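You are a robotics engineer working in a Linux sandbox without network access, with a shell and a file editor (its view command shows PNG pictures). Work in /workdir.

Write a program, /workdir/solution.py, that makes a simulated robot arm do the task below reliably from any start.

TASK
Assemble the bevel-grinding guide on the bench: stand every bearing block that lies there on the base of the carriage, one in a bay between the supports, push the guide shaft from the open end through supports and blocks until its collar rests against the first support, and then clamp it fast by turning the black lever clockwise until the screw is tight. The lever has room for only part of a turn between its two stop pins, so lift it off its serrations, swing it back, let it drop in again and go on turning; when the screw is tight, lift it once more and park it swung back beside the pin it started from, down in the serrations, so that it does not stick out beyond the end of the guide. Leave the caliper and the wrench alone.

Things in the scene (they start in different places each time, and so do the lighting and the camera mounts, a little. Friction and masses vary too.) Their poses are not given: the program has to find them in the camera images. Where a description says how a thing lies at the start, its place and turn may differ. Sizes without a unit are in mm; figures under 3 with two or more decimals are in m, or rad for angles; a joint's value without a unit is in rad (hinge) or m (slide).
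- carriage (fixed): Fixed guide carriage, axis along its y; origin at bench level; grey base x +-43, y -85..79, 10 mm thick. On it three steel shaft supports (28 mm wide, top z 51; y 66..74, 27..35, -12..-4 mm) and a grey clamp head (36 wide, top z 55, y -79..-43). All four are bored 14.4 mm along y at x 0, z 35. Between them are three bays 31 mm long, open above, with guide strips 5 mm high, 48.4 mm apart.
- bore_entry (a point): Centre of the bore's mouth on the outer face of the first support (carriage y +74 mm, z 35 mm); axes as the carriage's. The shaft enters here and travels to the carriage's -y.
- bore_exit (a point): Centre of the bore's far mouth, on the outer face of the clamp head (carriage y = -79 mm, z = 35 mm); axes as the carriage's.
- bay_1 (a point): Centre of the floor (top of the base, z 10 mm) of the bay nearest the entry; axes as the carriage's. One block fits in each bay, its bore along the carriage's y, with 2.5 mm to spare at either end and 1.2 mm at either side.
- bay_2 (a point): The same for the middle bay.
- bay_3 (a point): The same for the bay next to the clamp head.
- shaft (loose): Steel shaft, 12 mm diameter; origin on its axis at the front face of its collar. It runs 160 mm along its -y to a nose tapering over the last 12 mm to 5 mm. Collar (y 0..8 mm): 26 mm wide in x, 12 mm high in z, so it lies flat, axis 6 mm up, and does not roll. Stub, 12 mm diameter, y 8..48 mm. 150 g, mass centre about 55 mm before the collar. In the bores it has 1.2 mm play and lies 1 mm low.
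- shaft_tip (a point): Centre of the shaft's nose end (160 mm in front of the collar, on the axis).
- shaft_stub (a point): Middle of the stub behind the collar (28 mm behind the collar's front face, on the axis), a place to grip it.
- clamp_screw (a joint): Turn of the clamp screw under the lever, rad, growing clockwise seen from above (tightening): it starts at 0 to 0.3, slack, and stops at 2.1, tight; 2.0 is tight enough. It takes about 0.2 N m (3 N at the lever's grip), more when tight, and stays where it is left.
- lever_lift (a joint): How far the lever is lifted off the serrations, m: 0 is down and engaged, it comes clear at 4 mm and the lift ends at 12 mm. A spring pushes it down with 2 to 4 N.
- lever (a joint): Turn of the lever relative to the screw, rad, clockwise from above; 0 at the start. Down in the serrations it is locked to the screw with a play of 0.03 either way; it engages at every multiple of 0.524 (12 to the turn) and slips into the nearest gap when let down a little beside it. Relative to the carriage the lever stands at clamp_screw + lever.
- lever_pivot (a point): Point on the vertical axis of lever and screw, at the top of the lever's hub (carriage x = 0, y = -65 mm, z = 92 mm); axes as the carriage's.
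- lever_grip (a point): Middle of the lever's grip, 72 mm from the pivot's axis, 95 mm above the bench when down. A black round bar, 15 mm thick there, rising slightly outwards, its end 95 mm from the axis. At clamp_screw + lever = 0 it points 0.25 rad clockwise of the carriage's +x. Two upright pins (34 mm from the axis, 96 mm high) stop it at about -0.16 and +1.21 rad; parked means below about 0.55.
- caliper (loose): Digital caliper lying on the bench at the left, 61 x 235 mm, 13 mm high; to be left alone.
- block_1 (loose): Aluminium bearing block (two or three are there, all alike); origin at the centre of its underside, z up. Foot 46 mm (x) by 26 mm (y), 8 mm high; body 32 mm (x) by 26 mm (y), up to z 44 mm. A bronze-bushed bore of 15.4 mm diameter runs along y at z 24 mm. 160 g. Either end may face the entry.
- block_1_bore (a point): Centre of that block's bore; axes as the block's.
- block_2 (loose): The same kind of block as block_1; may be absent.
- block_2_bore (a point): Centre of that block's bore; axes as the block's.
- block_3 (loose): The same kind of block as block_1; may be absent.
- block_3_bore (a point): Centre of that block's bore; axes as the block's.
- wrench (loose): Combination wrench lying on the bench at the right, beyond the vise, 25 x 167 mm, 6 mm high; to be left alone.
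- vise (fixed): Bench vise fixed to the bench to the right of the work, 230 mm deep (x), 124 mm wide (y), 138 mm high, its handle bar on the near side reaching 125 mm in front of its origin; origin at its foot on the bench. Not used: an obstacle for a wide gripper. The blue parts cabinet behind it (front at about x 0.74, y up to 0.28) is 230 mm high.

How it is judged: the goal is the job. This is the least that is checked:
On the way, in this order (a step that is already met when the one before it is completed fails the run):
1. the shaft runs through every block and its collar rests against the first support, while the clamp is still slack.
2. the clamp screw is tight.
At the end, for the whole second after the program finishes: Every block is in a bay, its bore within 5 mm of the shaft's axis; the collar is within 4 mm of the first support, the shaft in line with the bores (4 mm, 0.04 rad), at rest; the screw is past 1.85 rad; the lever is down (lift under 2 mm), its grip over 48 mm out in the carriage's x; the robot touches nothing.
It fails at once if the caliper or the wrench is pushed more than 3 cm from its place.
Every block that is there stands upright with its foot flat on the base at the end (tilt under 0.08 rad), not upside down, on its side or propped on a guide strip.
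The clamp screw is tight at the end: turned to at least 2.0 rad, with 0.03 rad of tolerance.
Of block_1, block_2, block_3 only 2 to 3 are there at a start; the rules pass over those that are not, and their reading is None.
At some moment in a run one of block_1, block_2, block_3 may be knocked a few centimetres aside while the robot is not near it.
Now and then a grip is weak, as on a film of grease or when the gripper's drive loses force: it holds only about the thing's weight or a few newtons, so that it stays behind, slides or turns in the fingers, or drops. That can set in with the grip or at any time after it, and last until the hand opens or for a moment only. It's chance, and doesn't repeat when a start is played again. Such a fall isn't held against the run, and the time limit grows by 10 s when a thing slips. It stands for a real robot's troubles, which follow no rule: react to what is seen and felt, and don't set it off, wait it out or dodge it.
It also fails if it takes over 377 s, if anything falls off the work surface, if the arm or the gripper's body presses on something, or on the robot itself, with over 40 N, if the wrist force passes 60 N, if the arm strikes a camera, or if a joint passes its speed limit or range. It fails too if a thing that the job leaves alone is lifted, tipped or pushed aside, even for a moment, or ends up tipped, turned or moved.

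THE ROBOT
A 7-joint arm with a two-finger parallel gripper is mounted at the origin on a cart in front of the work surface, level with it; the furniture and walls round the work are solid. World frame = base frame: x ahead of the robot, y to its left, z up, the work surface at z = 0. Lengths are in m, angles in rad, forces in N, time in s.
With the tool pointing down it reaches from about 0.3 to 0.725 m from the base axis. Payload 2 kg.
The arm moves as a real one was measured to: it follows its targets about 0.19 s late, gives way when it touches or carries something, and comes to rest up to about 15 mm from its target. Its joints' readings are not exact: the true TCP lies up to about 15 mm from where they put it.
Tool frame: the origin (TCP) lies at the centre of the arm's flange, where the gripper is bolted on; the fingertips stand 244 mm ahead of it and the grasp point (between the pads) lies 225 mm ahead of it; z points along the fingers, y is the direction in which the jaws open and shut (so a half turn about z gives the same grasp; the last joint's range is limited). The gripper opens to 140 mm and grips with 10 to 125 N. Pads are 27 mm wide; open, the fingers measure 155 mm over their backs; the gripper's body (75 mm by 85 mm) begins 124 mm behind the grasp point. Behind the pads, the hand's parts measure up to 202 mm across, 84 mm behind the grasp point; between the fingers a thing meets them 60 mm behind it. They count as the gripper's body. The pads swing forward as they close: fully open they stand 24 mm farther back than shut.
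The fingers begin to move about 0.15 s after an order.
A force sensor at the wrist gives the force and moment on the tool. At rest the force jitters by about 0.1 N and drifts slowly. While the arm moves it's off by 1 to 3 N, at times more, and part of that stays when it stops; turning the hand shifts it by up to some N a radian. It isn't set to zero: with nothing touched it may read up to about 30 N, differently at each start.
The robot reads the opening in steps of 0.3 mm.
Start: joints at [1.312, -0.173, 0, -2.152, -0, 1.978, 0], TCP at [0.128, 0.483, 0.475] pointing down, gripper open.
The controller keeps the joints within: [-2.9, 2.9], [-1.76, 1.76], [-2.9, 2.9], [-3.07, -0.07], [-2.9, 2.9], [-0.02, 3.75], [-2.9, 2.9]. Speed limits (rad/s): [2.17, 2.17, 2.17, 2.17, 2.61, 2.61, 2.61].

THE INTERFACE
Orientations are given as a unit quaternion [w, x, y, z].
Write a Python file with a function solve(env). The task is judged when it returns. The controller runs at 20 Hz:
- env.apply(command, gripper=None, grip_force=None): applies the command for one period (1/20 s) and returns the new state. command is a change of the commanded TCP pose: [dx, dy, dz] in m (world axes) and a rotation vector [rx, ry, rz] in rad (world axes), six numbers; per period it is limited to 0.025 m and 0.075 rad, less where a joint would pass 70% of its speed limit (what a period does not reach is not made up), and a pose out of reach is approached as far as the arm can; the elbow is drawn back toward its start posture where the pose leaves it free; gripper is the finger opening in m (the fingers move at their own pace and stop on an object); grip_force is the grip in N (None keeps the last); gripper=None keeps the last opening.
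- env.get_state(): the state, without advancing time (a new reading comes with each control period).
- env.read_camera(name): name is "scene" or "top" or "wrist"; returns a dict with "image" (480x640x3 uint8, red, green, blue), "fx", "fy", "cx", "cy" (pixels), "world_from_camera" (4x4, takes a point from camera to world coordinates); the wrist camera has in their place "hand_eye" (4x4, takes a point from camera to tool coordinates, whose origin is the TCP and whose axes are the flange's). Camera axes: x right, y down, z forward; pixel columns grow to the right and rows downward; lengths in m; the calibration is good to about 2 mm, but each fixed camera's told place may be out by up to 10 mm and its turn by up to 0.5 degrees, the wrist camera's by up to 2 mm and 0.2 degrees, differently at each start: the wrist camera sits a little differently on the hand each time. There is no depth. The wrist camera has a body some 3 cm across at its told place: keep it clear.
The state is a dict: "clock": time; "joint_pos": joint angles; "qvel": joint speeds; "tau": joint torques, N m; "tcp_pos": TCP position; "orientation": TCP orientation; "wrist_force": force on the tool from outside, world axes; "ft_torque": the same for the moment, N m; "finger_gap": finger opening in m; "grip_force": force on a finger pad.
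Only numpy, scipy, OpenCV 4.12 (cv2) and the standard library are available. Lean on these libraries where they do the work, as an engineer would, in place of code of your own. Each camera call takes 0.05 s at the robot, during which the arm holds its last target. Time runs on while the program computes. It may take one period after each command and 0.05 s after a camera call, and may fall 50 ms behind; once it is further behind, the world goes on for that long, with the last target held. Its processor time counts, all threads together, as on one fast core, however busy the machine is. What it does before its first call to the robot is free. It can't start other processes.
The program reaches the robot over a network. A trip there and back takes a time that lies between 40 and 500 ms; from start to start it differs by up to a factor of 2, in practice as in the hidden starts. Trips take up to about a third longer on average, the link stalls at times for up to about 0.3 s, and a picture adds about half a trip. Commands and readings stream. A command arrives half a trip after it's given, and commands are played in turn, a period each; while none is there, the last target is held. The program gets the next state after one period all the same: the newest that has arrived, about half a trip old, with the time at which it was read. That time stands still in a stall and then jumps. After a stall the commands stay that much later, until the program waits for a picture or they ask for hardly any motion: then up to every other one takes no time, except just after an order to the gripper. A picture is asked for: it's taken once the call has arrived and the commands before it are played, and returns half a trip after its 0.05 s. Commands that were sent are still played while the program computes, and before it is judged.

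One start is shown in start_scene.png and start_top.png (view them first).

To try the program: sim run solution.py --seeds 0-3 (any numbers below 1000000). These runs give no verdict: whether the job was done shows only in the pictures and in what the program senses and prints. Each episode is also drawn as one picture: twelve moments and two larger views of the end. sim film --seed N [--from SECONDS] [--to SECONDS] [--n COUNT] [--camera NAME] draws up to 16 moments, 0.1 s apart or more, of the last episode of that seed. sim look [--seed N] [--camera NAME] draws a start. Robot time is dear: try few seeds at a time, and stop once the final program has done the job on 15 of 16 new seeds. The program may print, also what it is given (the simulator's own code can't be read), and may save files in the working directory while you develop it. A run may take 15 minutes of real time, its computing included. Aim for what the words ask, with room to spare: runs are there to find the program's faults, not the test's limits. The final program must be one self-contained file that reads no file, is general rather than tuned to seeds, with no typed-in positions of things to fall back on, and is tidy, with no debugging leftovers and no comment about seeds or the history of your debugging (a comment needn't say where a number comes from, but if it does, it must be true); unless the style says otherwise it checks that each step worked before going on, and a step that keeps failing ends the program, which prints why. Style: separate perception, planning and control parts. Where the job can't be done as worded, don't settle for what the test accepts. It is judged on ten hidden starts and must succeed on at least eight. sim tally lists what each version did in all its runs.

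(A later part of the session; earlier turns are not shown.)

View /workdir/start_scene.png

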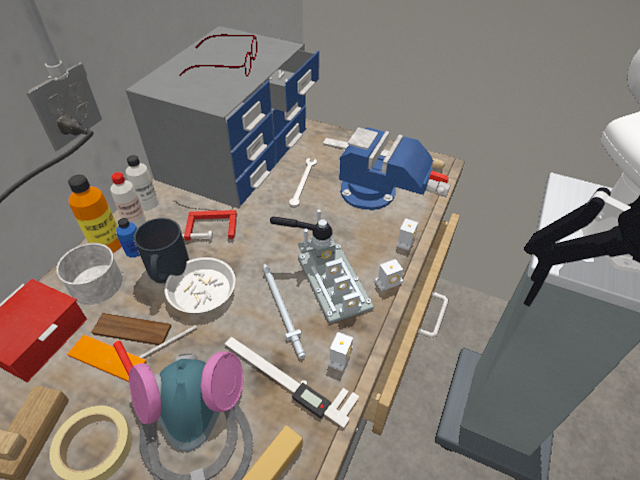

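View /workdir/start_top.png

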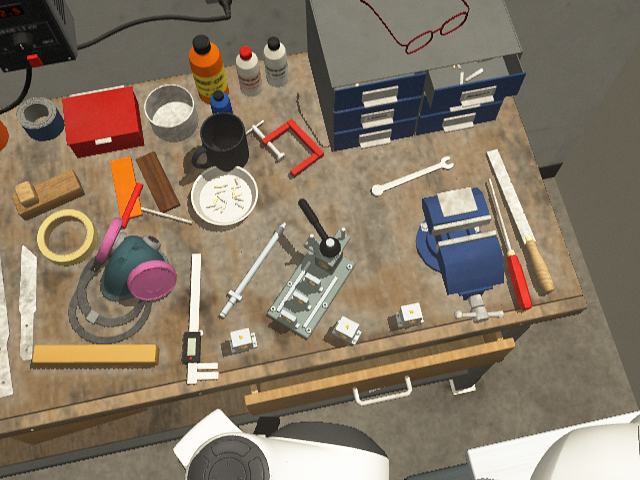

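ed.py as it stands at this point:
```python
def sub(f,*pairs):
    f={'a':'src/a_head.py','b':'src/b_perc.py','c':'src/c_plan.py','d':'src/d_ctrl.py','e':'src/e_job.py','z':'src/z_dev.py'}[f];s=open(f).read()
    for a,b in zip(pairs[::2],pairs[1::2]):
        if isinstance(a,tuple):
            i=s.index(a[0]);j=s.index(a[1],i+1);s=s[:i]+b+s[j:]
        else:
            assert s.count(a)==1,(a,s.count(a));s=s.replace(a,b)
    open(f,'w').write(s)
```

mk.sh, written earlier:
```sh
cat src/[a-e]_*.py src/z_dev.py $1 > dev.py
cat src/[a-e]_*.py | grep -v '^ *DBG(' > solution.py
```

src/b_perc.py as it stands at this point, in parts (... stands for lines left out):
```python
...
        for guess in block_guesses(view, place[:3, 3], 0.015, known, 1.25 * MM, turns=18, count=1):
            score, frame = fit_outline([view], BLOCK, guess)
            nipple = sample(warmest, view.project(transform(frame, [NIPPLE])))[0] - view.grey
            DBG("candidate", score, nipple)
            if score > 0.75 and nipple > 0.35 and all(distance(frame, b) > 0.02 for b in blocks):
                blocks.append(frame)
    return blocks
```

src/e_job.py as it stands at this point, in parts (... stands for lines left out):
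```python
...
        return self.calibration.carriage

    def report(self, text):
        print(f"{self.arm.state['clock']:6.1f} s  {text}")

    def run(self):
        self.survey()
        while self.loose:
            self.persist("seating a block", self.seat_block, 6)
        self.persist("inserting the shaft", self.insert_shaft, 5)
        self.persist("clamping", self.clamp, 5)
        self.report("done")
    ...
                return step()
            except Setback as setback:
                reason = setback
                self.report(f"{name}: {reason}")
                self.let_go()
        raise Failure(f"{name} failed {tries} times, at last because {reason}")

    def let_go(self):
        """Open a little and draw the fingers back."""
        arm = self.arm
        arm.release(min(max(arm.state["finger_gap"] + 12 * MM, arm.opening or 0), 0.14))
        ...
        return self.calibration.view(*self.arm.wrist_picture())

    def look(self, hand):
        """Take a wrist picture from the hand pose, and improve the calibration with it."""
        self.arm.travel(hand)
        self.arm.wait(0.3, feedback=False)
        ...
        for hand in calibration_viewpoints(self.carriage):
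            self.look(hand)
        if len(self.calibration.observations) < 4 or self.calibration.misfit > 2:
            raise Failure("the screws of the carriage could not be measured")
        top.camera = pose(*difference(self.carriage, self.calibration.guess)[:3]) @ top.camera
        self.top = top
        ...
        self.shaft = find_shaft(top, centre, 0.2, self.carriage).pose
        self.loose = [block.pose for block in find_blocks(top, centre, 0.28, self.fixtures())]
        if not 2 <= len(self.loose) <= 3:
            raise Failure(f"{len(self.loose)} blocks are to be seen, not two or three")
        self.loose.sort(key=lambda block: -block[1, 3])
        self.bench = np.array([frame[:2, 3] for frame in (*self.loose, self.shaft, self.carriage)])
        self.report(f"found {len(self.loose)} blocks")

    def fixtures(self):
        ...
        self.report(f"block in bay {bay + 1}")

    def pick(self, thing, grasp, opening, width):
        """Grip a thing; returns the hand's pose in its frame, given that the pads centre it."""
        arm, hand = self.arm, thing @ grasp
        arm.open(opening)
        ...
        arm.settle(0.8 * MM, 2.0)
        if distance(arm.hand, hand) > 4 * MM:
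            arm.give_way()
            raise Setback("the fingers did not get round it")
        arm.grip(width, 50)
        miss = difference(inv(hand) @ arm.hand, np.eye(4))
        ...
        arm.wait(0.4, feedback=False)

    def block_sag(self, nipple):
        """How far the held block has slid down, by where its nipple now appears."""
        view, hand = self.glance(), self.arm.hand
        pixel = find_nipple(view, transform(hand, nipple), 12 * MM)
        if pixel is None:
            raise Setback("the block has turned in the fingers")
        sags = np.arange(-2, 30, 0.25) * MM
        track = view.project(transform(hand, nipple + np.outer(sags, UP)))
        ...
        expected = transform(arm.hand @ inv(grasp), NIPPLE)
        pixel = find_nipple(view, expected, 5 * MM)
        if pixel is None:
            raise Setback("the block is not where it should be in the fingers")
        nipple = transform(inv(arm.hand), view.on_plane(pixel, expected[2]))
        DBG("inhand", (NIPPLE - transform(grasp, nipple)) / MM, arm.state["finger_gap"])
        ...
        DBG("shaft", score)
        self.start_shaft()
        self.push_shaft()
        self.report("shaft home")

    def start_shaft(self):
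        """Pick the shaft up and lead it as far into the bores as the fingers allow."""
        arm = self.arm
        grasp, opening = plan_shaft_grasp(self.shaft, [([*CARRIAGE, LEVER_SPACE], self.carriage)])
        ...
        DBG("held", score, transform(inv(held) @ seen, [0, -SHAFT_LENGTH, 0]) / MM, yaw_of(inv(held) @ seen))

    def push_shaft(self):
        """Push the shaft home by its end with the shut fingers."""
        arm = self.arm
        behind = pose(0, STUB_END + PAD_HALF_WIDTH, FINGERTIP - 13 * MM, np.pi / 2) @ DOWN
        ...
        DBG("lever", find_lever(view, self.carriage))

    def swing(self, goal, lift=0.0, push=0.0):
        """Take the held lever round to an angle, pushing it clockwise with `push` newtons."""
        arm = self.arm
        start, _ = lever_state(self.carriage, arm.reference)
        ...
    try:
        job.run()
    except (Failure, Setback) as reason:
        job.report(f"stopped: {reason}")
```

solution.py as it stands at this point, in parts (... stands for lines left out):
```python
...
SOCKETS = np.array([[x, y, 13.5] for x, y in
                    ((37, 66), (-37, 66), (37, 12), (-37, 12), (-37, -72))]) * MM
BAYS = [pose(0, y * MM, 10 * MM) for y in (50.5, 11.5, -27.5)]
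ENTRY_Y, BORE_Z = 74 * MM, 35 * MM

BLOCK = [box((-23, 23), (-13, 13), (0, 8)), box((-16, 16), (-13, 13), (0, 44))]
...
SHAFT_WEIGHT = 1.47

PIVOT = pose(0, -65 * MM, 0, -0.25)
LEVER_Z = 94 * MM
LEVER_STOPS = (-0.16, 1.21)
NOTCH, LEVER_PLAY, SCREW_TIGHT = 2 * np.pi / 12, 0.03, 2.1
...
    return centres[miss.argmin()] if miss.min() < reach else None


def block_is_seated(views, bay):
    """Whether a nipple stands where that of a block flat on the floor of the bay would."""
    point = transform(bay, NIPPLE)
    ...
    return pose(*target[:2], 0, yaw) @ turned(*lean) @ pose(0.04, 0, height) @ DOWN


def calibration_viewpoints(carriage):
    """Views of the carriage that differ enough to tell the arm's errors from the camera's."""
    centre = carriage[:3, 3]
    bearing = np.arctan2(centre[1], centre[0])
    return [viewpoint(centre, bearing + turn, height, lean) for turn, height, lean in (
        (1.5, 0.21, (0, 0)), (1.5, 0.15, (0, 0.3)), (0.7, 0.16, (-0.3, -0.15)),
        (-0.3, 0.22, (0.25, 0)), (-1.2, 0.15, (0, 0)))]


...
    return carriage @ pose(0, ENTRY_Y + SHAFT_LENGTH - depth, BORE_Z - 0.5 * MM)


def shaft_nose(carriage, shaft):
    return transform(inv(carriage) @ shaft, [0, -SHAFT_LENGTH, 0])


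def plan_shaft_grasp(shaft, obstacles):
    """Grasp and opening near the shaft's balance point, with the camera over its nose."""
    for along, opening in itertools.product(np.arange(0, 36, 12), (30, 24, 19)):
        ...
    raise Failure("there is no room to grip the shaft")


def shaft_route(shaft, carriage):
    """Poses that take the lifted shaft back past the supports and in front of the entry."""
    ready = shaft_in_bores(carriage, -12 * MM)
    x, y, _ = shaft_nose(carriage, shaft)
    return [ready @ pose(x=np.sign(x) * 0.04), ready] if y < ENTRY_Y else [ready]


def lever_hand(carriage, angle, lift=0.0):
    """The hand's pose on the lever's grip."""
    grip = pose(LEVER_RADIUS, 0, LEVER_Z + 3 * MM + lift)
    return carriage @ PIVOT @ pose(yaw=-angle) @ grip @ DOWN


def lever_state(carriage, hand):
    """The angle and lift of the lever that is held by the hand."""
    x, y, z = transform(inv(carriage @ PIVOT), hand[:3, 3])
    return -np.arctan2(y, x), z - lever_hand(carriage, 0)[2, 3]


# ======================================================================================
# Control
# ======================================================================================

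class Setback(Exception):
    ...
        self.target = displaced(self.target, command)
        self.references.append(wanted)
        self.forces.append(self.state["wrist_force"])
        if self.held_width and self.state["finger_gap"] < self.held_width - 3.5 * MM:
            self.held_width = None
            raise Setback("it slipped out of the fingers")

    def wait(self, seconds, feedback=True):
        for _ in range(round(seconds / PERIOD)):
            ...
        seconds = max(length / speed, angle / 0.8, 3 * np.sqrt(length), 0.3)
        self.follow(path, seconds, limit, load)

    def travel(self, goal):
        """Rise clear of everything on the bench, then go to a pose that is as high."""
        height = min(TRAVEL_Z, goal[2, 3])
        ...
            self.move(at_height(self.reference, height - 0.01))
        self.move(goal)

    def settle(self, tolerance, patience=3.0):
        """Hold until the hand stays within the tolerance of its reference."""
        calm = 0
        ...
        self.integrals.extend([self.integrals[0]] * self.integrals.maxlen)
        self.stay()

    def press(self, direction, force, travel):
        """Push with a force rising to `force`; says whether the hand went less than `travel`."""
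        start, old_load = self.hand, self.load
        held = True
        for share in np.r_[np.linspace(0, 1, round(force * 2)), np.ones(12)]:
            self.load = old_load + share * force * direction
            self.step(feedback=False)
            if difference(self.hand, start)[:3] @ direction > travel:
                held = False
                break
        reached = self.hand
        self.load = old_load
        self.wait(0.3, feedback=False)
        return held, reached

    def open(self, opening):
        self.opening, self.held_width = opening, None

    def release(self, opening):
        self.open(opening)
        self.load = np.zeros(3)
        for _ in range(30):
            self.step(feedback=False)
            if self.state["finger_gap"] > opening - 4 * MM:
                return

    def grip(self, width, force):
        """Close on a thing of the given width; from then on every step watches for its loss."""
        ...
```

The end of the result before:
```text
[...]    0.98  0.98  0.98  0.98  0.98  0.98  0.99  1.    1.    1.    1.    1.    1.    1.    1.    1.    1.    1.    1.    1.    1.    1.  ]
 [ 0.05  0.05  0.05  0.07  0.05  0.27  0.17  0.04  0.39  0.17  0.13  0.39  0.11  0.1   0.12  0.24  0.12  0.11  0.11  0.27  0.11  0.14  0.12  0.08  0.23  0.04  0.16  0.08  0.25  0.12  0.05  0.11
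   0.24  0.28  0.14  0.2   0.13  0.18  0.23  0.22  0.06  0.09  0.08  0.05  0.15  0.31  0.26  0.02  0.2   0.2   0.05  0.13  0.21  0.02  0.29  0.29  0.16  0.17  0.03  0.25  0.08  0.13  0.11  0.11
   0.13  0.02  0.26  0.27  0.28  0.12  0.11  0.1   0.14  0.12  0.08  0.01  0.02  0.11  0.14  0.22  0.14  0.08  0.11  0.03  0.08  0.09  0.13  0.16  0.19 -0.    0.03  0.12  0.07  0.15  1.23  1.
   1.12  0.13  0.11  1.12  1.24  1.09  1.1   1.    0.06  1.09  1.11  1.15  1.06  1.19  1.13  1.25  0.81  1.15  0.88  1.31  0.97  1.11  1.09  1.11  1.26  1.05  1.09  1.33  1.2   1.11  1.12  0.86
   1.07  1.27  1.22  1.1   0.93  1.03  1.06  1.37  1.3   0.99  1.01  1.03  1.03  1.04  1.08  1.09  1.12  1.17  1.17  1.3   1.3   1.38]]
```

```bash
cd /workdir; python3 - <<'E'
from ed import sub
sub('b','''            DBG("candidate", score, nipple)
            if score > 0.75 and nipple > 0.35''','''            if score > 0.6 and nipple > 0.55''')
sub('c','def calibration_viewpoints','''def viewpoints_around(target, yaw):
    """Three views of the target from different sides."""
    return [viewpoint(target, yaw, TRAVEL_Z + 0.01, lean)
            for lean in ((-0.27, 0), (0.27, 0), (0, -0.3))]


def calibration_viewpoints''',
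"def shaft_nose","def shaft_nose",
'def plan_shaft_grasp','''def shaft_depth(carriage, shaft):
    """How far the shaft's nose is past the entry; zero if it is not in the bores."""
    x, y, z = shaft_nose(carriage, shaft)
    return max(ENTRY_Y - y, 0) if abs(x) < 6 * MM and abs(z - BORE_Z) < 10 * MM else 0


def plan_shaft_grasp''')
sub('d','''        if self.held_width and self.state["finger_gap"] < self.held_width - 3.5 * MM:
            self.held_width = None
            raise Setback("it slipped out of the fingers")
''','''        if self.held_width and abs(self.state["finger_gap"] - self.held_width) > 3.5 * MM:
            self.held_width = None
            raise Setback("it slipped in the fingers")
''',
("    def press(","    def open("),'''    def press(self, direction, force, travel):
        """Push with a force rising to `force`, or until `travel` is used up; returns the pose."""
        start, old_load = self.hand, self.load
        for share in np.r_[np.linspace(0, 1, round(force * 2.5)), np.ones(14)]:
            self.load = old_load + share * force * direction
            self.step(feedback=False)
            if difference(self.hand, start)[:3] @ direction > travel:
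                break
        reached = self.hand
        self.load = old_load
        self.wait(0.6, feedback=False)
        self.stay()
        return reached

    def touch_down(self, goal):
        """Lower the hand towards the goal until what it holds meets something."""
        path, length, _ = straight_path(self.reference, goal)
        rest = self.force[2]
        for u in np.linspace(0, 1, round(length / 0.025 / PERIOD) + 2):
            self.step(path(u))
            if self.state["wrist_force"][2] - rest > 3:
                self.give_way()
                break
        self.wait(0.5, feedback=False)

''')
E
cat > src/e_job.py <<'E'
# ======================================================================================
# The job
# ======================================================================================

class Job:
    def __init__(self, env):
        self.arm = Arm(env)
        self.home = self.arm.hand
        self.calibration = self.top = None
        self.shaft = self.vise = self.bench = None
        self.loose = []   # last known poses of the blocks that are not in a bay
        self.filled = []  # indices of the bays that hold a block
        self.lever_lifted = False

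    @property
    def carriage(self):
        return self.calibration.carriage

    def report(self, text):
        print(f"{self.arm.state['clock']:6.1f} s  {text}")

    def run(self):
        self.survey()
        self.seat_blocks()
        self.persist("inserting the shaft", self.insert_shaft)
        self.persist("clamping", self.clamp)
        self.report("done")

    def persist(self, name, step, tries=5):
        for _ in range(tries):
            try:
                return step()
            except Setback as setback:
                reason = setback
                self.report(f"{name}: {reason}")
                self.let_go()
        raise Failure(f"{name} failed {tries} times, at last because {reason}")

    # ---- looking

    def glance(self):
        return self.calibration.view(*self.arm.wrist_picture())

    def look(self, hand, opening=0.14):
        """Take a wrist picture from the hand pose, and improve the calibration with it."""
        arm = self.arm
        arm.rise()
        arm.open(opening)
        arm.move(hand)
        arm.wait(0.3, feedback=False)
        view = self.calibration.learn(*arm.wrist_picture())
        arm.recalibrate(self.calibration.joint_offsets)
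        return view

    def look_around(self, point, count=3):
        yaw = np.arctan2(point[1], point[0]) + np.pi / 2
        return [self.look(hand, 0.09) for hand in viewpoints_around(point, yaw)[:count]]

    def look_from_above(self):
        """A picture from the top camera with the arm out of its way."""
        self.arm.rise()
        self.arm.move(self.home)
        self.arm.wait(0.4)
        return View(self.arm.picture("top"), self.top.camera, self.top.grey)

    def survey(self):
        picture = self.arm.picture("top")
        self.top = top = View(picture, picture["world_from_camera"])
        self.calibration = Calibration(find_carriage(top))
        for hand in calibration_viewpoints(self.carriage):
            self.look(hand)
            if len(self.calibration.observations) == 5:
                break
        if len(self.calibration.observations) < 4 or self.calibration.misfit > 2:
            raise Failure("the screws of the carriage could not be measured")
        top.camera = pose(*difference(self.carriage, self.calibration.guess)[:3]) @ top.camera
        self.vise = find_vise(top)
        self.shaft = find_shaft(top, self.carriage)
        self.loose = find_blocks(top, self.carriage[:3, 3], 0.28, self.fixtures())
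        if not 2 <= len(self.loose) <= 3:
            raise Failure(f"{len(self.loose)} blocks are to be seen, not two or three")
        self.loose.sort(key=lambda block: -distance(block, self.vise))
        self.bench = np.array([frame[:2, 3] for frame in (*self.loose, self.shaft, self.carriage)])
        self.report(f"found {len(self.loose)} blocks")

    def fixtures(self):
        seated = [(BLOCK, self.carriage @ BAYS[index]) for index in self.filled]
        return [(CARRIAGE, self.carriage), (SHAFT, self.shaft), *seated]

    def obstacles(self):
        """All that the hand must avoid, other than the block whose turn it is."""
        others = [(padded(BLOCK, 2 * MM), block) for block in self.loose[1:]]
        return [*self.fixtures(), *others,
                ([LEVER_SPACE], self.carriage), (padded(VISE, 5 * MM), self.vise)]

    # ---- gripping

    def pick(self, thing, grasp, opening, width):
        """Grip a thing; returns the hand's pose in its frame, given that the pads centre it."""
        arm, hand = self.arm, thing @ grasp
        arm.open(opening)
        near = hand @ pose(z=-0.04)
        arm.move(at_height(near, TRAVEL_Z))
        arm.move(near, 0.12, limit=15)
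        arm.settle(2 * MM, 1.5)
        arm.move(hand, 0.035, limit=8)
        arm.settle(0.8 * MM, 2.0)
        if distance(arm.hand, hand) > 4 * MM:
            arm.give_way()
            raise Setback("the fingers did not get round it")
        arm.grip(width, 50)
        miss = difference(inv(hand) @ arm.hand, pose())
        return grasp @ displaced(pose(), miss * [1, 0, 1, 0, 1, 0])

    def let_go(self):
        """Open a little and draw the fingers back."""
        arm = self.arm
        arm.release(arm.opening or arm.state["finger_gap"] + 14 * MM)
        arm.move(arm.reference @ pose(z=-0.04), 0.06, limit=45)

    # ---- blocks

    def seat_blocks(self):
        for _ in range(12):
            self.persist("seating a block", self.move_block)
            if not self.loose and self.bays_are_in_order():
                return
        raise Failure("the blocks do not get into their bays")

    def bays_are_in_order(self):
        """Inspect the filled bays; a block that does not stand properly counts as loose again."""
        views = self.look_around(transform(self.carriage, BAYS[1][:3, 3]), 2)
        for index in list(self.filled):
            if not block_is_seated(views, self.carriage @ BAYS[index]):
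                self.report(f"the block in bay {index + 1} is out of place")
                self.filled.remove(index)
                self.loose.append(self.carriage @ BAYS[index])
        return not self.loose

    def mark_seated(self, index):
        self.loose.pop(0)
        self.filled.append(index)
        self.report(f"block in bay {index + 1}")

    def move_block(self):
        """Take the next block into a bay or, if it cannot be gripped for that, to a free spot."""
        block = self.locate_block()
        if block is None:
            return
        index = min(set(range(len(BAYS))) - set(self.filled))
        transfer = plan_into_bay(block, self.carriage @ BAYS[index], self.obstacles())
        direct = transfer is not None
        if not direct:
            transfer = plan_regrasp(block, free_spots(self.bench, self.obstacles()), self.obstacles())
        grasp = self.pick(block, transfer.grasp, transfer.opening, transfer.width)
        try:
            if direct:
                self.carry_into_bay(block, grasp, transfer.goal)
            else:
                self.set_down(grasp, transfer.goal)
        except Setback:
            if self.arm.held_width:
                spot = free_spots(self.bench, self.obstacles())[0]
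                lifted_only = norm(difference(self.arm.hand, block)[:2]) < 0.01 > block[2, 3]
                self.set_down(grasp, block if lifted_only else pose(*spot, 0, yaw_of(transfer.goal)))
            raise
        finally:
            self.loose[0] = self.arm.hand @ inv(grasp)
        self.let_go()
        if direct:
            self.mark_seated(index)
        else:
            self.report("block set down for a better grip")

    def locate_block(self):
        """Measure the next block from close by. Returns None if it has fallen into a bay."""
        for _ in range(2):
            place = transform(self.loose[0], BLOCK_CENTRE)
            transfer = plan_into_bay(pose(*place[:2], 0, yaw_of(self.loose[0])), self.carriage @ BAYS[1], [])
            yaw = yaw_of(self.loose[0]) + yaw_of(transfer.grasp) if transfer else yaw_of(self.home)
            view = self.look(viewpoint(place, yaw), 0.09)
            seen = [block for block in find_blocks(view, place, 0.07, self.fixtures())
                    if all(distance(block, other) > 0.015 for other in self.loose[1:])]
            block = min(seen, key=lambda block: norm(block[:3, 3] - place), default=None)
            if block is None or not stands_as_seen(view, block):
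                place = place if block is None else block[:3, 3]
                views = self.look_around(place)
                for index in set(range(len(BAYS))) - set(self.filled):
                    if block_is_seated(views, self.carriage @ BAYS[index]):
                        self.mark_seated(index)
                        return None
                block = self.find_tumbled(views, place)
            if block is not None:
                if norm(transform(block, BLOCK_CENTRE)[:2] - self.loose[0][:2, 3]) > 0.015:
                    self.report("the block is not where it was last known to be")
                self.loose[0] = block
                return block
            self.loose[0] = self.search_block(place)
        raise Setback("the block cannot be made out")

    def find_tumbled(self, views, place):
        known = [*self.loose[1:], *(self.carriage @ BAYS[index] for index in self.filled)]
        anchors = [point for point in brass_points(views, place, 0.09)
                   if norm(transform(self.carriage, BORE_MOUTHS) - point, axis=1).min() > 7 * MM
                   and all(norm(transform(b, BLOCK_CENTRE) - point) > 0.027 for b in known)]
        score, block = find_tumbled_block(views, anchors[:6])
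        DBG("tumbled", len(anchors), score, None if block is None else (inv(self.carriage) @ block)[:3].ravel())
        return block if score > 0.3 else None

    def search_block(self, place):
        """Where the top camera shows the block that was last known at `place`."""
        top = self.look_from_above()
        known = [*self.fixtures(), *((BLOCK, block) for block in self.loose[1:])]
        before = block_guesses(self.top, place, 0.2, known)
        guesses = find_blocks(top, place, 0.2, known) + [
            guess for guess in block_guesses(top, place, 0.2, known)
            if all(distance(guess, old) > 0.01 for old in before)]
        return min(guesses, key=lambda guess: norm(guess[:3, 3] - place), default=self.loose[0])

    def set_down(self, grasp, goal):
        """Stand the held block on the bench, feeling for it in case the block has slid."""
        arm, hand = self.arm, goal @ grasp
        if norm(difference(hand, arm.reference)[[0, 1, 3, 4, 5]]) > 0.02:
            height = max(CARRY_Z + 0.055, arm.reference[2, 3] + 0.015)
            arm.move(at_height(arm.reference, height), 0.06, load=BLOCK_WEIGHT * UP)
            arm.move(at_height(hand, height), 0.1)
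        arm.settle(2 * MM, 1.0)
        arm.touch_down(raised(hand, -2 * MM))

    def block_sag(self, nipple):
        """How far the held block has slid down, by where its nipple now appears."""
        view, hand = self.glance(), self.arm.hand
        pixel = find_nipple(view, transform(hand, nipple), 12 * MM)
        sags = np.arange(-3, 24, 0.25) * MM
        track = view.project(transform(hand, nipple + np.outer(sags, UP)))
        if pixel is None or norm(track - pixel, axis=1).min() > 3:
            raise Setback("the block has turned in the fingers")
        DBG("sag", sags[norm(track - pixel, axis=1).argmin()] / MM, self.arm.state["grip_force"])
        return sags[norm(track - pixel, axis=1).argmin()]

    def carry_into_bay(self, block, grasp, goal):
        arm = self.arm
        view = self.glance()
        expected = transform(arm.hand @ inv(grasp), NIPPLE)
        pixel = find_nipple(view, expected, 6 * MM)
        if pixel is None:
            raise Setback("the block is not where it should be in the fingers")
        nipple = transform(inv(arm.hand), view.on_plane(pixel, expected[2]))
        DBG("inhand", (NIPPLE - transform(grasp, nipple)) / MM, arm.state["finger_gap"])
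        grasp = pose(*(NIPPLE - transform(grasp, nipple))) @ grasp

        lifted = at_height(block, max(CARRY_Z, block[2, 3] + 0.015))
        arm.move(lifted @ grasp, 0.06, load=BLOCK_WEIGHT * UP)
        if self.block_sag(nipple) > 4 * MM:
            raise Setback("the block slides in the fingers")
        for waypoint in block_route(block, goal, self.carriage):
            arm.move(waypoint @ grasp, 0.1, limit=12)
        arm.move(raised(goal, 47 * MM) @ grasp, 0.02, limit=6)
        arm.settle(0.8 * MM)
        sag = self.block_sag(nipple)
        # A block that comes down on a guide strip is tried again a little to one side.
        for aside in np.array([0, 1.4, -1.4, 2.8, -2.8]) * MM:
            hand = raised(goal, sag) @ pose(x=aside) @ grasp
            arm.move(raised(hand, 8 * MM), 0.022, limit=12 if aside else 6)
            arm.settle(0.5 * MM)
            arm.move(raised(hand, -2 * MM), 0.012, limit=9)
            arm.wait(0.5)
            sag = self.block_sag(nipple)
            height = (inv(goal) @ arm.hand @ inv(grasp))[2, 3] - sag
            DBG("landed", (inv(goal) @ arm.hand @ inv(grasp))[:3, 3] / MM)
            arm.give_way()
            if height < 2.5 * MM:
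                return
        raise Setback("the block does not reach the floor of the bay")

    # ---- shaft

    def insert_shaft(self):
        self.locate_shaft()
        if shaft_depth(self.carriage, self.shaft) < 0.06:
            self.start_shaft()
        self.push_shaft()
        self.report("shaft home")

    def locate_shaft(self):
        place = transform(self.shaft, [0, SHAFT_BALANCE, 0])
        view = self.look(viewpoint(place, yaw_of(self.shaft) + np.pi / 2), 0.09)
        score, shaft = fit_outline([view], SHAFT, self.shaft, reaches=np.array([8, 5, 3, 1.5]) * MM)
        DBG("shaft", score)
        if score < 0.85 or shaft[2, 3] > 6.5 * MM:
            score, shaft = find_dropped_shaft([view, *self.look_around(place, 2)], shaft, self.carriage)
            DBG("dropped", score, (inv(self.carriage) @ shaft)[:3].ravel())
        if score < 0.6:
            self.shaft = find_shaft(self.look_from_above(), self.carriage)
            raise Setback("the shaft is not where it was last known to be")
        lying = max(shaft[2, 3], shaft_nose(self.carriage, shaft)[2]) < 9 * MM
        self.shaft = pose(*shaft[:2, 3], 6 * MM, yaw_of(shaft)) if lying else shaft

    def start_shaft(self):
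        """Pick the shaft up and lead it as far into the bores as the fingers allow."""
        arm, carriage, source = self.arm, self.carriage, self.shaft
        obstacles = [each for each in self.obstacles() if each[0] is not SHAFT]
        grasp = self.pick(source, *plan_shaft_grasp(source, obstacles), 12 * MM)
        depth = shaft_depth(carriage, source)
        trail = []
        try:
            if depth:
                arm.move(shaft_in_bores(carriage, depth) @ grasp, 0.02, load=SHAFT_WEIGHT * UP)
            else:
                lifted, *route = shaft_route(source, carriage)
                arm.move(lifted @ grasp, 0.04, load=SHAFT_WEIGHT * UP)
                trail.append(lifted)
                self.check_held_shaft(grasp)
                for waypoint in route:
                    arm.move(waypoint @ grasp, 0.08, limit=8)
                    trail.append(waypoint)
                arm.move(shaft_in_bores(carriage, -4 * MM) @ grasp, 0.02, limit=8)
                arm.settle(1.5 * MM)
            deepest = SHAFT_LENGTH + grasp[1, 3] - PAD_HALF_WIDTH - 5 * MM
            arm.move(shaft_in_bores(carriage, deepest) @ grasp, 0.025, limit=10)
            arm.settle(1.5 * MM, 1.0)
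            DBG("started", difference(arm.hand, arm.reference) / MM)
        except Setback:
            if arm.held_width and trail:
                for waypoint in reversed(trail):
                    arm.move(waypoint @ grasp, 0.05)
                arm.settle(2 * MM, 1.0)
                arm.touch_down(source @ grasp)
            raise
        finally:
            self.shaft = arm.hand @ inv(grasp)
        self.let_go()

    def check_held_shaft(self, grasp):
        view = self.glance()
        held = self.arm.hand @ inv(grasp)
        score, seen = fit_outline([view], SHAFT, held)
        shift = shaft_nose(held, seen) - shaft_nose(held, held)
        DBG("held", score, shift / MM, self.arm.state["grip_force"], self.arm.state["finger_gap"])
        if score < 0.6 or norm(shift) > 2 * MM:
            raise Setback("the shaft has moved in the fingers")

    def measure_shaft_tail(self):
        """Update the pose of the shaft in the bores from a view of its collar and stub."""
        self.arm.wait(0.3)
        depth = ENTRY_Y - shaft_nose(self.carriage, self.shaft)[1]
        expected = raised(shaft_in_bores(self.carriage, depth), -MM)
        score, seen = fit_outline([self.glance()], SHAFT_TAIL, expected, [0, 1],
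                                  np.array([8, 5, 3, 1.5]) * MM)
        DBG("tail", score, (inv(expected) @ seen)[:3, 3] / MM)
        if score < 0.55:
            raise Setback("the shaft's end is not where it should be")
        self.shaft = seen

    def push_shaft(self):
        """Push the shaft home by its end with the shut fingers."""
        arm = self.arm
        home = shaft_in_bores(self.carriage, SHAFT_LENGTH)
        arm.open(0.0)
        arm.move(shaft_pusher(self.shaft, 0.01, 0.04))
        self.measure_shaft_tail()
        arm.move(shaft_pusher(self.shaft, 0.008), 0.04, limit=8)
        arm.settle(1.5 * MM, 1.5)
        try:
            arm.move(shaft_pusher(home), 0.025, limit=18)
            arm.press(-self.carriage[:3, 1], 8.0, 0.03)
        finally:
            gap = (inv(shaft_pusher(home)) @ arm.hand)[0, 3]
            self.shaft = home @ pose(y=gap)
            arm.move(shaft_pusher(self.shaft, 0.012), 0.04, limit=45)
        arm.move(shaft_pusher(self.shaft, 0.012, 0.05))
        self.measure_shaft_tail()
        gap = (inv(home) @ self.shaft)[1, 3]
        if gap > 1.5 * MM:
            raise Setback(f"the collar is {gap / MM:.1f} mm short of the support")

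    # ---- lever

    def see_lever(self):
        angle = find_lever(self.look(lever_viewpoint(self.carriage)), self.carriage)
        if angle is None:
            raise Setback("the lever is not to be seen")
        return angle

    def clamp(self):
        """Ratchet until the lever, swung back to its first pin, resists a firm push."""
        arm, last = self.arm, LEVER_STOPS[1] - 0.07
        angle = self.see_lever()
        self.pick(lever_hand(self.carriage, angle), pose(), 36 * MM, 15 * MM)
        hub = self.hub_size()
        # `tight` is the least lever angle at which the screw may turn out to be tight.
        tight = SCREW_TIGHT + LEVER_PLAY
        if self.lever_lifted:
            tight -= NOTCH * int((tight - angle + 0.12) / NOTCH)
        for _ in range(12):
            self.swing(min(tight, last), push=3.0)
            if tight < last:
                reached, _ = lever_state(self.carriage, arm.press(arm.reference[:3, 1], 10.0, 8 * MM))
                DBG("press", reached, tight)
                if reached < tight - 0.04:
                    raise Setback("the lever sticks before the screw is tight")
                if reached > tight + 0.09:
                    tight += NOTCH
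                    continue
                if tight < NOTCH / 2:
                    break
            tight -= self.ratchet_back(hub)
        else:
            raise Setback("the screw does not get tight")
        self.swing(tight - LEVER_PLAY)
        _, lift = lever_state(self.carriage, arm.hand)
        self.let_go()
        angle = self.see_lever()
        if abs(angle - tight) > 0.12 or lift > 2 * MM:
            raise Setback("the lever is not parked")
        self.report(f"screw tight, lever parked at {angle:.2f} rad")

    def hub_size(self):
        view = self.glance()
        _, lift = lever_state(self.carriage, self.arm.hand)
        return hub_size(view, transform(self.carriage @ PIVOT, [0, 0, HUB_Z + lift]))

    def swing(self, goal, lift=0.0, push=0.0):
        """Take the held lever round to an angle, pushing it clockwise with `push` newtons."""
        arm = self.arm
        start, _ = lever_state(self.carriage, arm.reference)
        upward = arm.load[2] * UP

        def path(u):
            hand = lever_hand(self.carriage, start + u * (goal - start), lift)
            arm.load = upward + push * hand[:3, 1]
            return hand

        arm.follow(path, 0.3 + abs(goal - start) / 0.35, limit=20)
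        arm.settle(1.2 * MM, 1.5)
        DBG("swing", goal, lever_state(self.carriage, arm.hand), arm.state["grip_force"])

    def ratchet_back(self, hub):
        """Lift the lever, swing it back by whole notches and let it in; returns the angle gained.

        While the lever goes with the hand, its hub keeps the size `hub` in the wrist camera.
        """
        arm = self.arm
        angle = lever_state(self.carriage, arm.hand)[0] - LEVER_PLAY
        back = NOTCH * int((angle - LEVER_STOPS[0] - 0.04) / NOTCH)
        self.swing(angle)
        arm.move(lever_hand(self.carriage, angle, 9 * MM), 0.015, load=3.5 * UP)
        arm.settle(1.5 * MM)
        size = self.hub_size()
        DBG("lifted", lever_state(self.carriage, arm.hand), size / hub)
        if lever_state(self.carriage, arm.hand)[1] < 6 * MM or size < 0.985 * hub:
            raise Setback("the lever did not come up")
        self.lever_lifted = True
        self.swing(angle - back, 9 * MM)
        size = self.hub_size()
        DBG("back", size / hub)
        if size < 0.98 * hub:
            raise Setback("the lever slid down on the way back")
        arm.move(lever_hand(self.carriage, angle - back), 0.015, load=np.zeros(3))
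        arm.settle(1.2 * MM, 1.0)
        return back


def solve(env):
    cv2.setNumThreads(1)
    job = Job(env)
    try:
        job.run()
    except (Failure, Setback) as reason:
        job.report(f"stopped: {reason}")
E
python3 - <<'E'
from ed import sub
sub('a','ENTRY_Y, BORE_Z','BORE_MOUTHS = box([0], (74, 66, 35, 27, -4, -12, -43, -79), [35])\nENTRY_Y, BORE_Z','LEVER_Z = 94 * MM','LEVER_Z, HUB_Z = 94 * MM, 78 * MM')
sub('b','def block_is_seated','''def stands_as_seen(view, block):
    """Whether outline and nipple in a close view agree with the block's pose."""
    score = outline_score([view], BLOCK, block)
    DBG("block", score, block[:2, 3], yaw_of(block))
    return score > 0.75 and find_nipple(view, transform(block, NIPPLE), 1.5 * MM) is not None


def block_is_seated''')
sub('c','(-0.3, 0.22, (0.25, 0)), (-1.2, 0.15, (0, 0)))]','''(-0.3, 0.22, (0.25, 0)), (-1.2, 0.15, (0, 0)),
        (-1.0, 0.18, (0, -0.25)), (0.0, 0.16, (-0.2, 0)), (1.0, 0.18, (0.2, 0)))]''',
('def shaft_route','def lever_hand'),'''def shaft_route(shaft, carriage):
    """Poses that lift the shaft, take it back past the supports and in front of the entry."""
    ready = shaft_in_bores(carriage, -12 * MM)
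    x, y, z = shaft_nose(carriage, shaft)
    height = max(BORE_Z, max(z, shaft[2, 3]) + 0.015)
    route = [raised(shaft, height - max(z, shaft[2, 3]))]
    if y < ENTRY_Y:
        route.append(at_height(ready @ pose(x=np.sign(x) * 0.04), height))
    return route + [ready]


def shaft_pusher(shaft, gap=0.0, lift=0.0):
    """The hand's pose with the side of its shut fingers `gap` behind the shaft's end."""
    return shaft @ pose(0, STUB_END + PAD_HALF_WIDTH + gap, 6 * MM + lift, np.pi / 2) @ DOWN


def lever_viewpoint(carriage):
    """A view of the lever's whole swing, with the fingers higher than the parts cabinet."""
    return at_height(lever_hand(carriage, 0.4), 0.235)


''')
sub('d',("    def travel(","    def settle("),'''    def rise(self):
        """Go up until the fingers are clear of the things on the bench."""
        if self.reference[2, 3] < TRAVEL_Z - 0.04:
            self.move(at_height(self.reference, TRAVEL_Z - 0.01))

''')
E
sh mk.sh; time sim run dev.py --seeds 2-5
```

```text
seed 2: ran (120.47 s, 4.58 s of it while the program computed)
  peaks (forces smoothed over 0.04 s; joint_speed as a share of its limit): {'wrist_N': 5.71, 'joint_speed': 0.67}
  printed:
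      17.5 s  found 3 blocks
          21.2 block 0.7601 [0.482 0.479] 0.958
          28.3 inhand [ 0.477 -0.139 -0.002] 0.03
          30.6 sag 0.0 51.2498
          36.4 sag 0.25 51.2537
          42.3 sag -0.25 51.3738
          42.3 landed [ 0.147 -0.214 -0.466]
      43.4 s  block in bay 1
          48.3 block 0.7635 [0.47  0.385] 2.6358
      56.4 s  seating a block: the block is not where it should be in the fingers
          60.7 block 0.7556 [0.472 0.386] 2.6385
      68.6 s  seating a block: the block is not where it should be in the fingers
          73.0 block 0.7519 [0.473 0.387] 2.6394
      81.0 s  seating a block: the block is not where it should be in the fingers
          84.9 block 0.7567 [0.474 0.388] 2.6405
      93.2 s  seating a block: the block is not where it should be in the fingers
          97.6 block 0.749 [0.475 0.388] 2.6449
          105.6 tumbled 3.0 0.7631 [ 0.293  0.956  0.004  0.018 -0.956  0.293  0.002  0.138  0.001 -0.005  1.     0.   ]
     117.6 s  seating a block: the block is not where it should be in the fingers
     118.8 s  stopped: seating a block failed 5 times, at last because the block is not where it should be in the fingers
    dump 33827 cal [-0.065 -0.287  0.449 -0.6    1.726 -1.122 -0.904 -0.286 -0.281  0.273  0.32  -0.637 -0.28  -0.502 -0.022  0.017] 11 0.30323883948272806 -0.020666034676756782
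seed 3: ran (243.4 s, 11.66 s of it while the program computed)
  peaks (forces smoothed over 0.04 s; joint_speed as a share of its limit): {'wrist_N': 4.75, 'joint_speed': 0.65}
  printed:
      18.8 s  found 3 blocks
          23.0 block 0.755 [0.385 0.421] 2.0156
          31.6 inhand [ 0.109 -0.601  0.002] 0.03
          34.2 sag 0.0 50.9008
          38.5 sag -0.25 50.9152
          43.9 sag 0.0 51.0798
          43.9 landed [ 0.091 -0.275 -1.056]
      45.2 s  block in bay 1
          60.4 tumbled 0.0 0.0 None
          78.8 tumbled 0.0 0.0 None
      82.3 s  seating a block: the block cannot be made out
          98.9 tumbled 0.0 0.0 None
          118.3 tumbled 0.0 0.0 None
     122.1 s  seating a block: the block cannot be made out
          138.2 tumbled 0.0 0.0 None
          157.7 tumbled 0.0 0.0 None
     161.6 s  seating a block: the block cannot be made out
          178.0 tumbled 0.0 0.0 None
          197.4 tumbled 0.0 0.0 None
     201.1 s  seating a block: the block cannot be made out
          217.6 tumbled 0.0 0.0 None
          237.0 tumbled 0.0 0.0 None
     240.6 s  seating a block: the block cannot be made out
     241.4 s  stopped: seating a block failed 5 times, at last because the block cannot be made out
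    dump 31595 cal [-0.099  0.121  0.329 -0.096  1.773 -1.365 -0.816 -0.309  0.418  0.964 -0.02   0.559 -0.026 -0.034  0.377 -0.029] 31 0.49155171523582186 0.008824011383095295
seed 4: ran (199.37 s, 2.43 s of it while the program computed)
  peaks (forces smoothed over 0.04 s; joint_speed as a share of its limit): {'wrist_N': 12.97, 'joint_speed': 0.66}
  printed:
      17.8 s  found 3 blocks
          21.8 block 0.787 [0.405 0.437] 0.8493
          29.5 inhand [ 0.201 -1.123 -0.001] 0.03
          31.8 sag 0.0 50.9952
          38.3 sag 0.25 51.0013
          42.9 sag 0.0 51.0601
          42.9 landed [ 0.314 -0.048  0.021]
      44.2 s  block in bay 1
          49.9 block 0.8129 [0.381 0.33 ] 0.1627
          57.5 inhand [ 0.1   -0.267 -0.   ] 0.03
          59.8 sag -0.25 50.2425
          65.0 sag -0.25 50.2341
          69.5 sag -0.25 50.3559
          69.5 landed [ 0.318 -0.271  0.29 ]
      70.9 s  block in bay 2
          75.5 block 0.8078 [0.46  0.219] 2.2425
          83.2 inhand [-0.054  0.19   0.   ] 0.03
          86.1 sag 0.0 50.5038
          93.1 sag -0.25 50.5055
          100.6 sag -0.25 50.6837
          100.6 landed [ 0.187 -0.072  0.335]
     101.8 s  block in bay 3
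          111.1 seated [ 0.162 -0.527  0.046] [-0.     0.009 -0.    -0.009]
          111.1 seated [ 0.044 -0.095 -0.336] [ 0.    -0.027  0.001  0.027]
          111.1 seated [-0.329 -0.715 -0.399] [ 0.     0.019  0.    -0.018]
          113.6 shaft 1.0
          122.8 held 0.9862 [ 0.304 -0.088 -0.   ] 51.849 0.0079
          130.9 started [-0.119 -0.408  0.427  1.124 -2.021  0.351]
          135.0 tail 0.9305 [-0.044 -0.889  0.   ]
          144.8 tail 0.7576 [-0.048  0.013  0.   ]
     144.8 s  shaft home
          162.7 swing 1.14 [1.137 0.   ] 51.2884
          163.8 swing 1.1068 [1.117 0.   ] 51.2298
          167.2 lifted [1.104 0.008] 0.9903
          171.0 swing 0.0596 [0.057 0.009] 50.8499
          172.3 back 0.9971
          177.5 swing 1.0828 [1.073 0.   ] 51.2468
          180.1 press 1.1129 1.0828
          181.3 swing 1.0595 [1.069 0.   ] 51.2075
          183.2 lifted [1.06  0.008] 0.9909
          187.2 swing 0.0123 [0.011 0.009] 50.8685
          188.4 back 0.9957
          190.4 swing 0.0356 [0.038 0.001] 51.3041
          192.9 press 0.0693 0.0356
          193.8 swing 0.0056 [0.01 0.  ] 51.3101
     197.7 s  screw tight, lever parked at 0.01 rad
     197.7 s  done
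    dump 51200 cal [ 0.06   0.064  0.566 -0.276  1.696 -1.271 -0.645 -0.366  1.451 -1.053  0.412  0.584  0.006  0.534  0.043  0.1  ] 12 0.5841210897373983 -0.020844651050958802
seed 5: ran (235.54 s, 5.73 s of it while the program computed)
  peaks (forces smoothed over 0.04 s; joint_speed as a share of its limit): {'wrist_N': 12.65, 'joint_speed': 0.68}
  printed:
      17.6 s  found 2 blocks
          21.6 block 0.7578 [0.372 0.389] 1.2618
          29.5 inhand [ 0.057 -0.441 -0.   ] 0.03
          32.0 sag -0.25 50.4823
          38.3 sag 0.0 50.4967
          44.5 sag 0.25 50.6016
          44.5 landed [0.489 0.227 0.126]
      45.8 s  block in bay 1
          50.3 block 0.9945 [0.39  0.222] 2.3141
          60.9 tumbled 4.0 0.7728 [-0.132  0.991 -0.003 -0.138 -0.991 -0.132  0.004  0.035  0.004  0.004  1.    -0.   ]
          71.6 inhand [ 0.147 -0.009 -0.   ] 0.03
          74.2 sag 0.0 50.1088
          81.2 sag 0.0 50.107
          88.9 sag -0.25 50.2558
          88.9 landed [0.658 0.2   0.087]
      90.2 s  block in bay 2
          99.9 seated [-1.221 -2.433 -0.277] [-0.002  0.168 -0.011 -0.168]
      99.9 s  the block in bay 2 is out of place
          117.0 seated [-0.842 -0.382 -0.88 ] [-0.096  0.121  0.156  0.072 -0.07  -0.212]
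     117.0 s  block in bay 2
          122.9 seated [-1.227 -2.302 -0.866] [-0.003  0.079 -0.003 -0.077]
     122.9 s  the block in bay 2 is out of place
          139.7 seated [-0.9   -0.367 -0.706] [-0.099  0.094  0.077  0.042  0.012 -0.149]
     139.7 s  block in bay 2
          145.8 seated [-1.197 -2.386 -0.8  ] [ 0.001 -0.014  0.     0.014]
          145.8 seated [-0.9   -0.277 -1.074] [-0.002  0.179 -0.002 -0.171]
          148.5 shaft 1.0
          158.3 held 0.9843 [ 0.093 -0.253 -0.   ] 51.8312 0.0079
          166.4 started [-0.06  -0.302 -0.035  1.312 -0.327  2.327]
          170.7 tail 0.9296 [-0.466 -1.147  0.   ]
          180.6 tail 0.7537 [-0.034  0.51   0.   ]
     180.6 s  shaft home
          198.5 swing 1.14 [ 1.157 -0.   ] 51.142
          199.4 swing 1.127 [1.137 0.   ] 51.1156
          202.5 lifted [1.123 0.009] 0.9932
          206.4 swing 0.0798 [0.074 0.009] 50.7618
          207.9 back 0.993
          212.9 swing 1.0828 [1.079 0.   ] 51.1193
          215.4 press 1.1149 1.0828
          216.0 swing 1.0852 [1.09 0.  ] 51.0945
          218.8 lifted [1.088 0.009] 0.9924
          223.0 swing 0.038 [0.033 0.009] 50.7322
          224.5 back 0.9939
          226.1 swing 0.0356 [ 0.032 -0.   ] 51.3876
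          228.6 press 0.0711 0.0356
          229.8 swing 0.0056 [0.011 0.   ] 51.1672
     233.8 s  screw tight, lever parked at 0.01 rad
     233.8 s  done
    dump 90277 cal [-0.018 -0.006  0.382 -0.339  1.776 -1.252 -1.015 -0.49   1.991 -0.19  -0.137 -0.154 -0.227  0.142  0.12   0.086] 26 0.4791838636093407 0.02950111582780414
seed 2 drawn, picture: /workdir/pics/film_52_2.png
seed 3 drawn, picture: /workdir/pics/film_52_3.png
seed 4 drawn, picture: /workdir/pics/film_52_4.png
seed 5 drawn, picture: /workdir/pics/film_52_5.png
4 run

real	6m58.754s
user	0m0.024s
sys	0m0.015s
```

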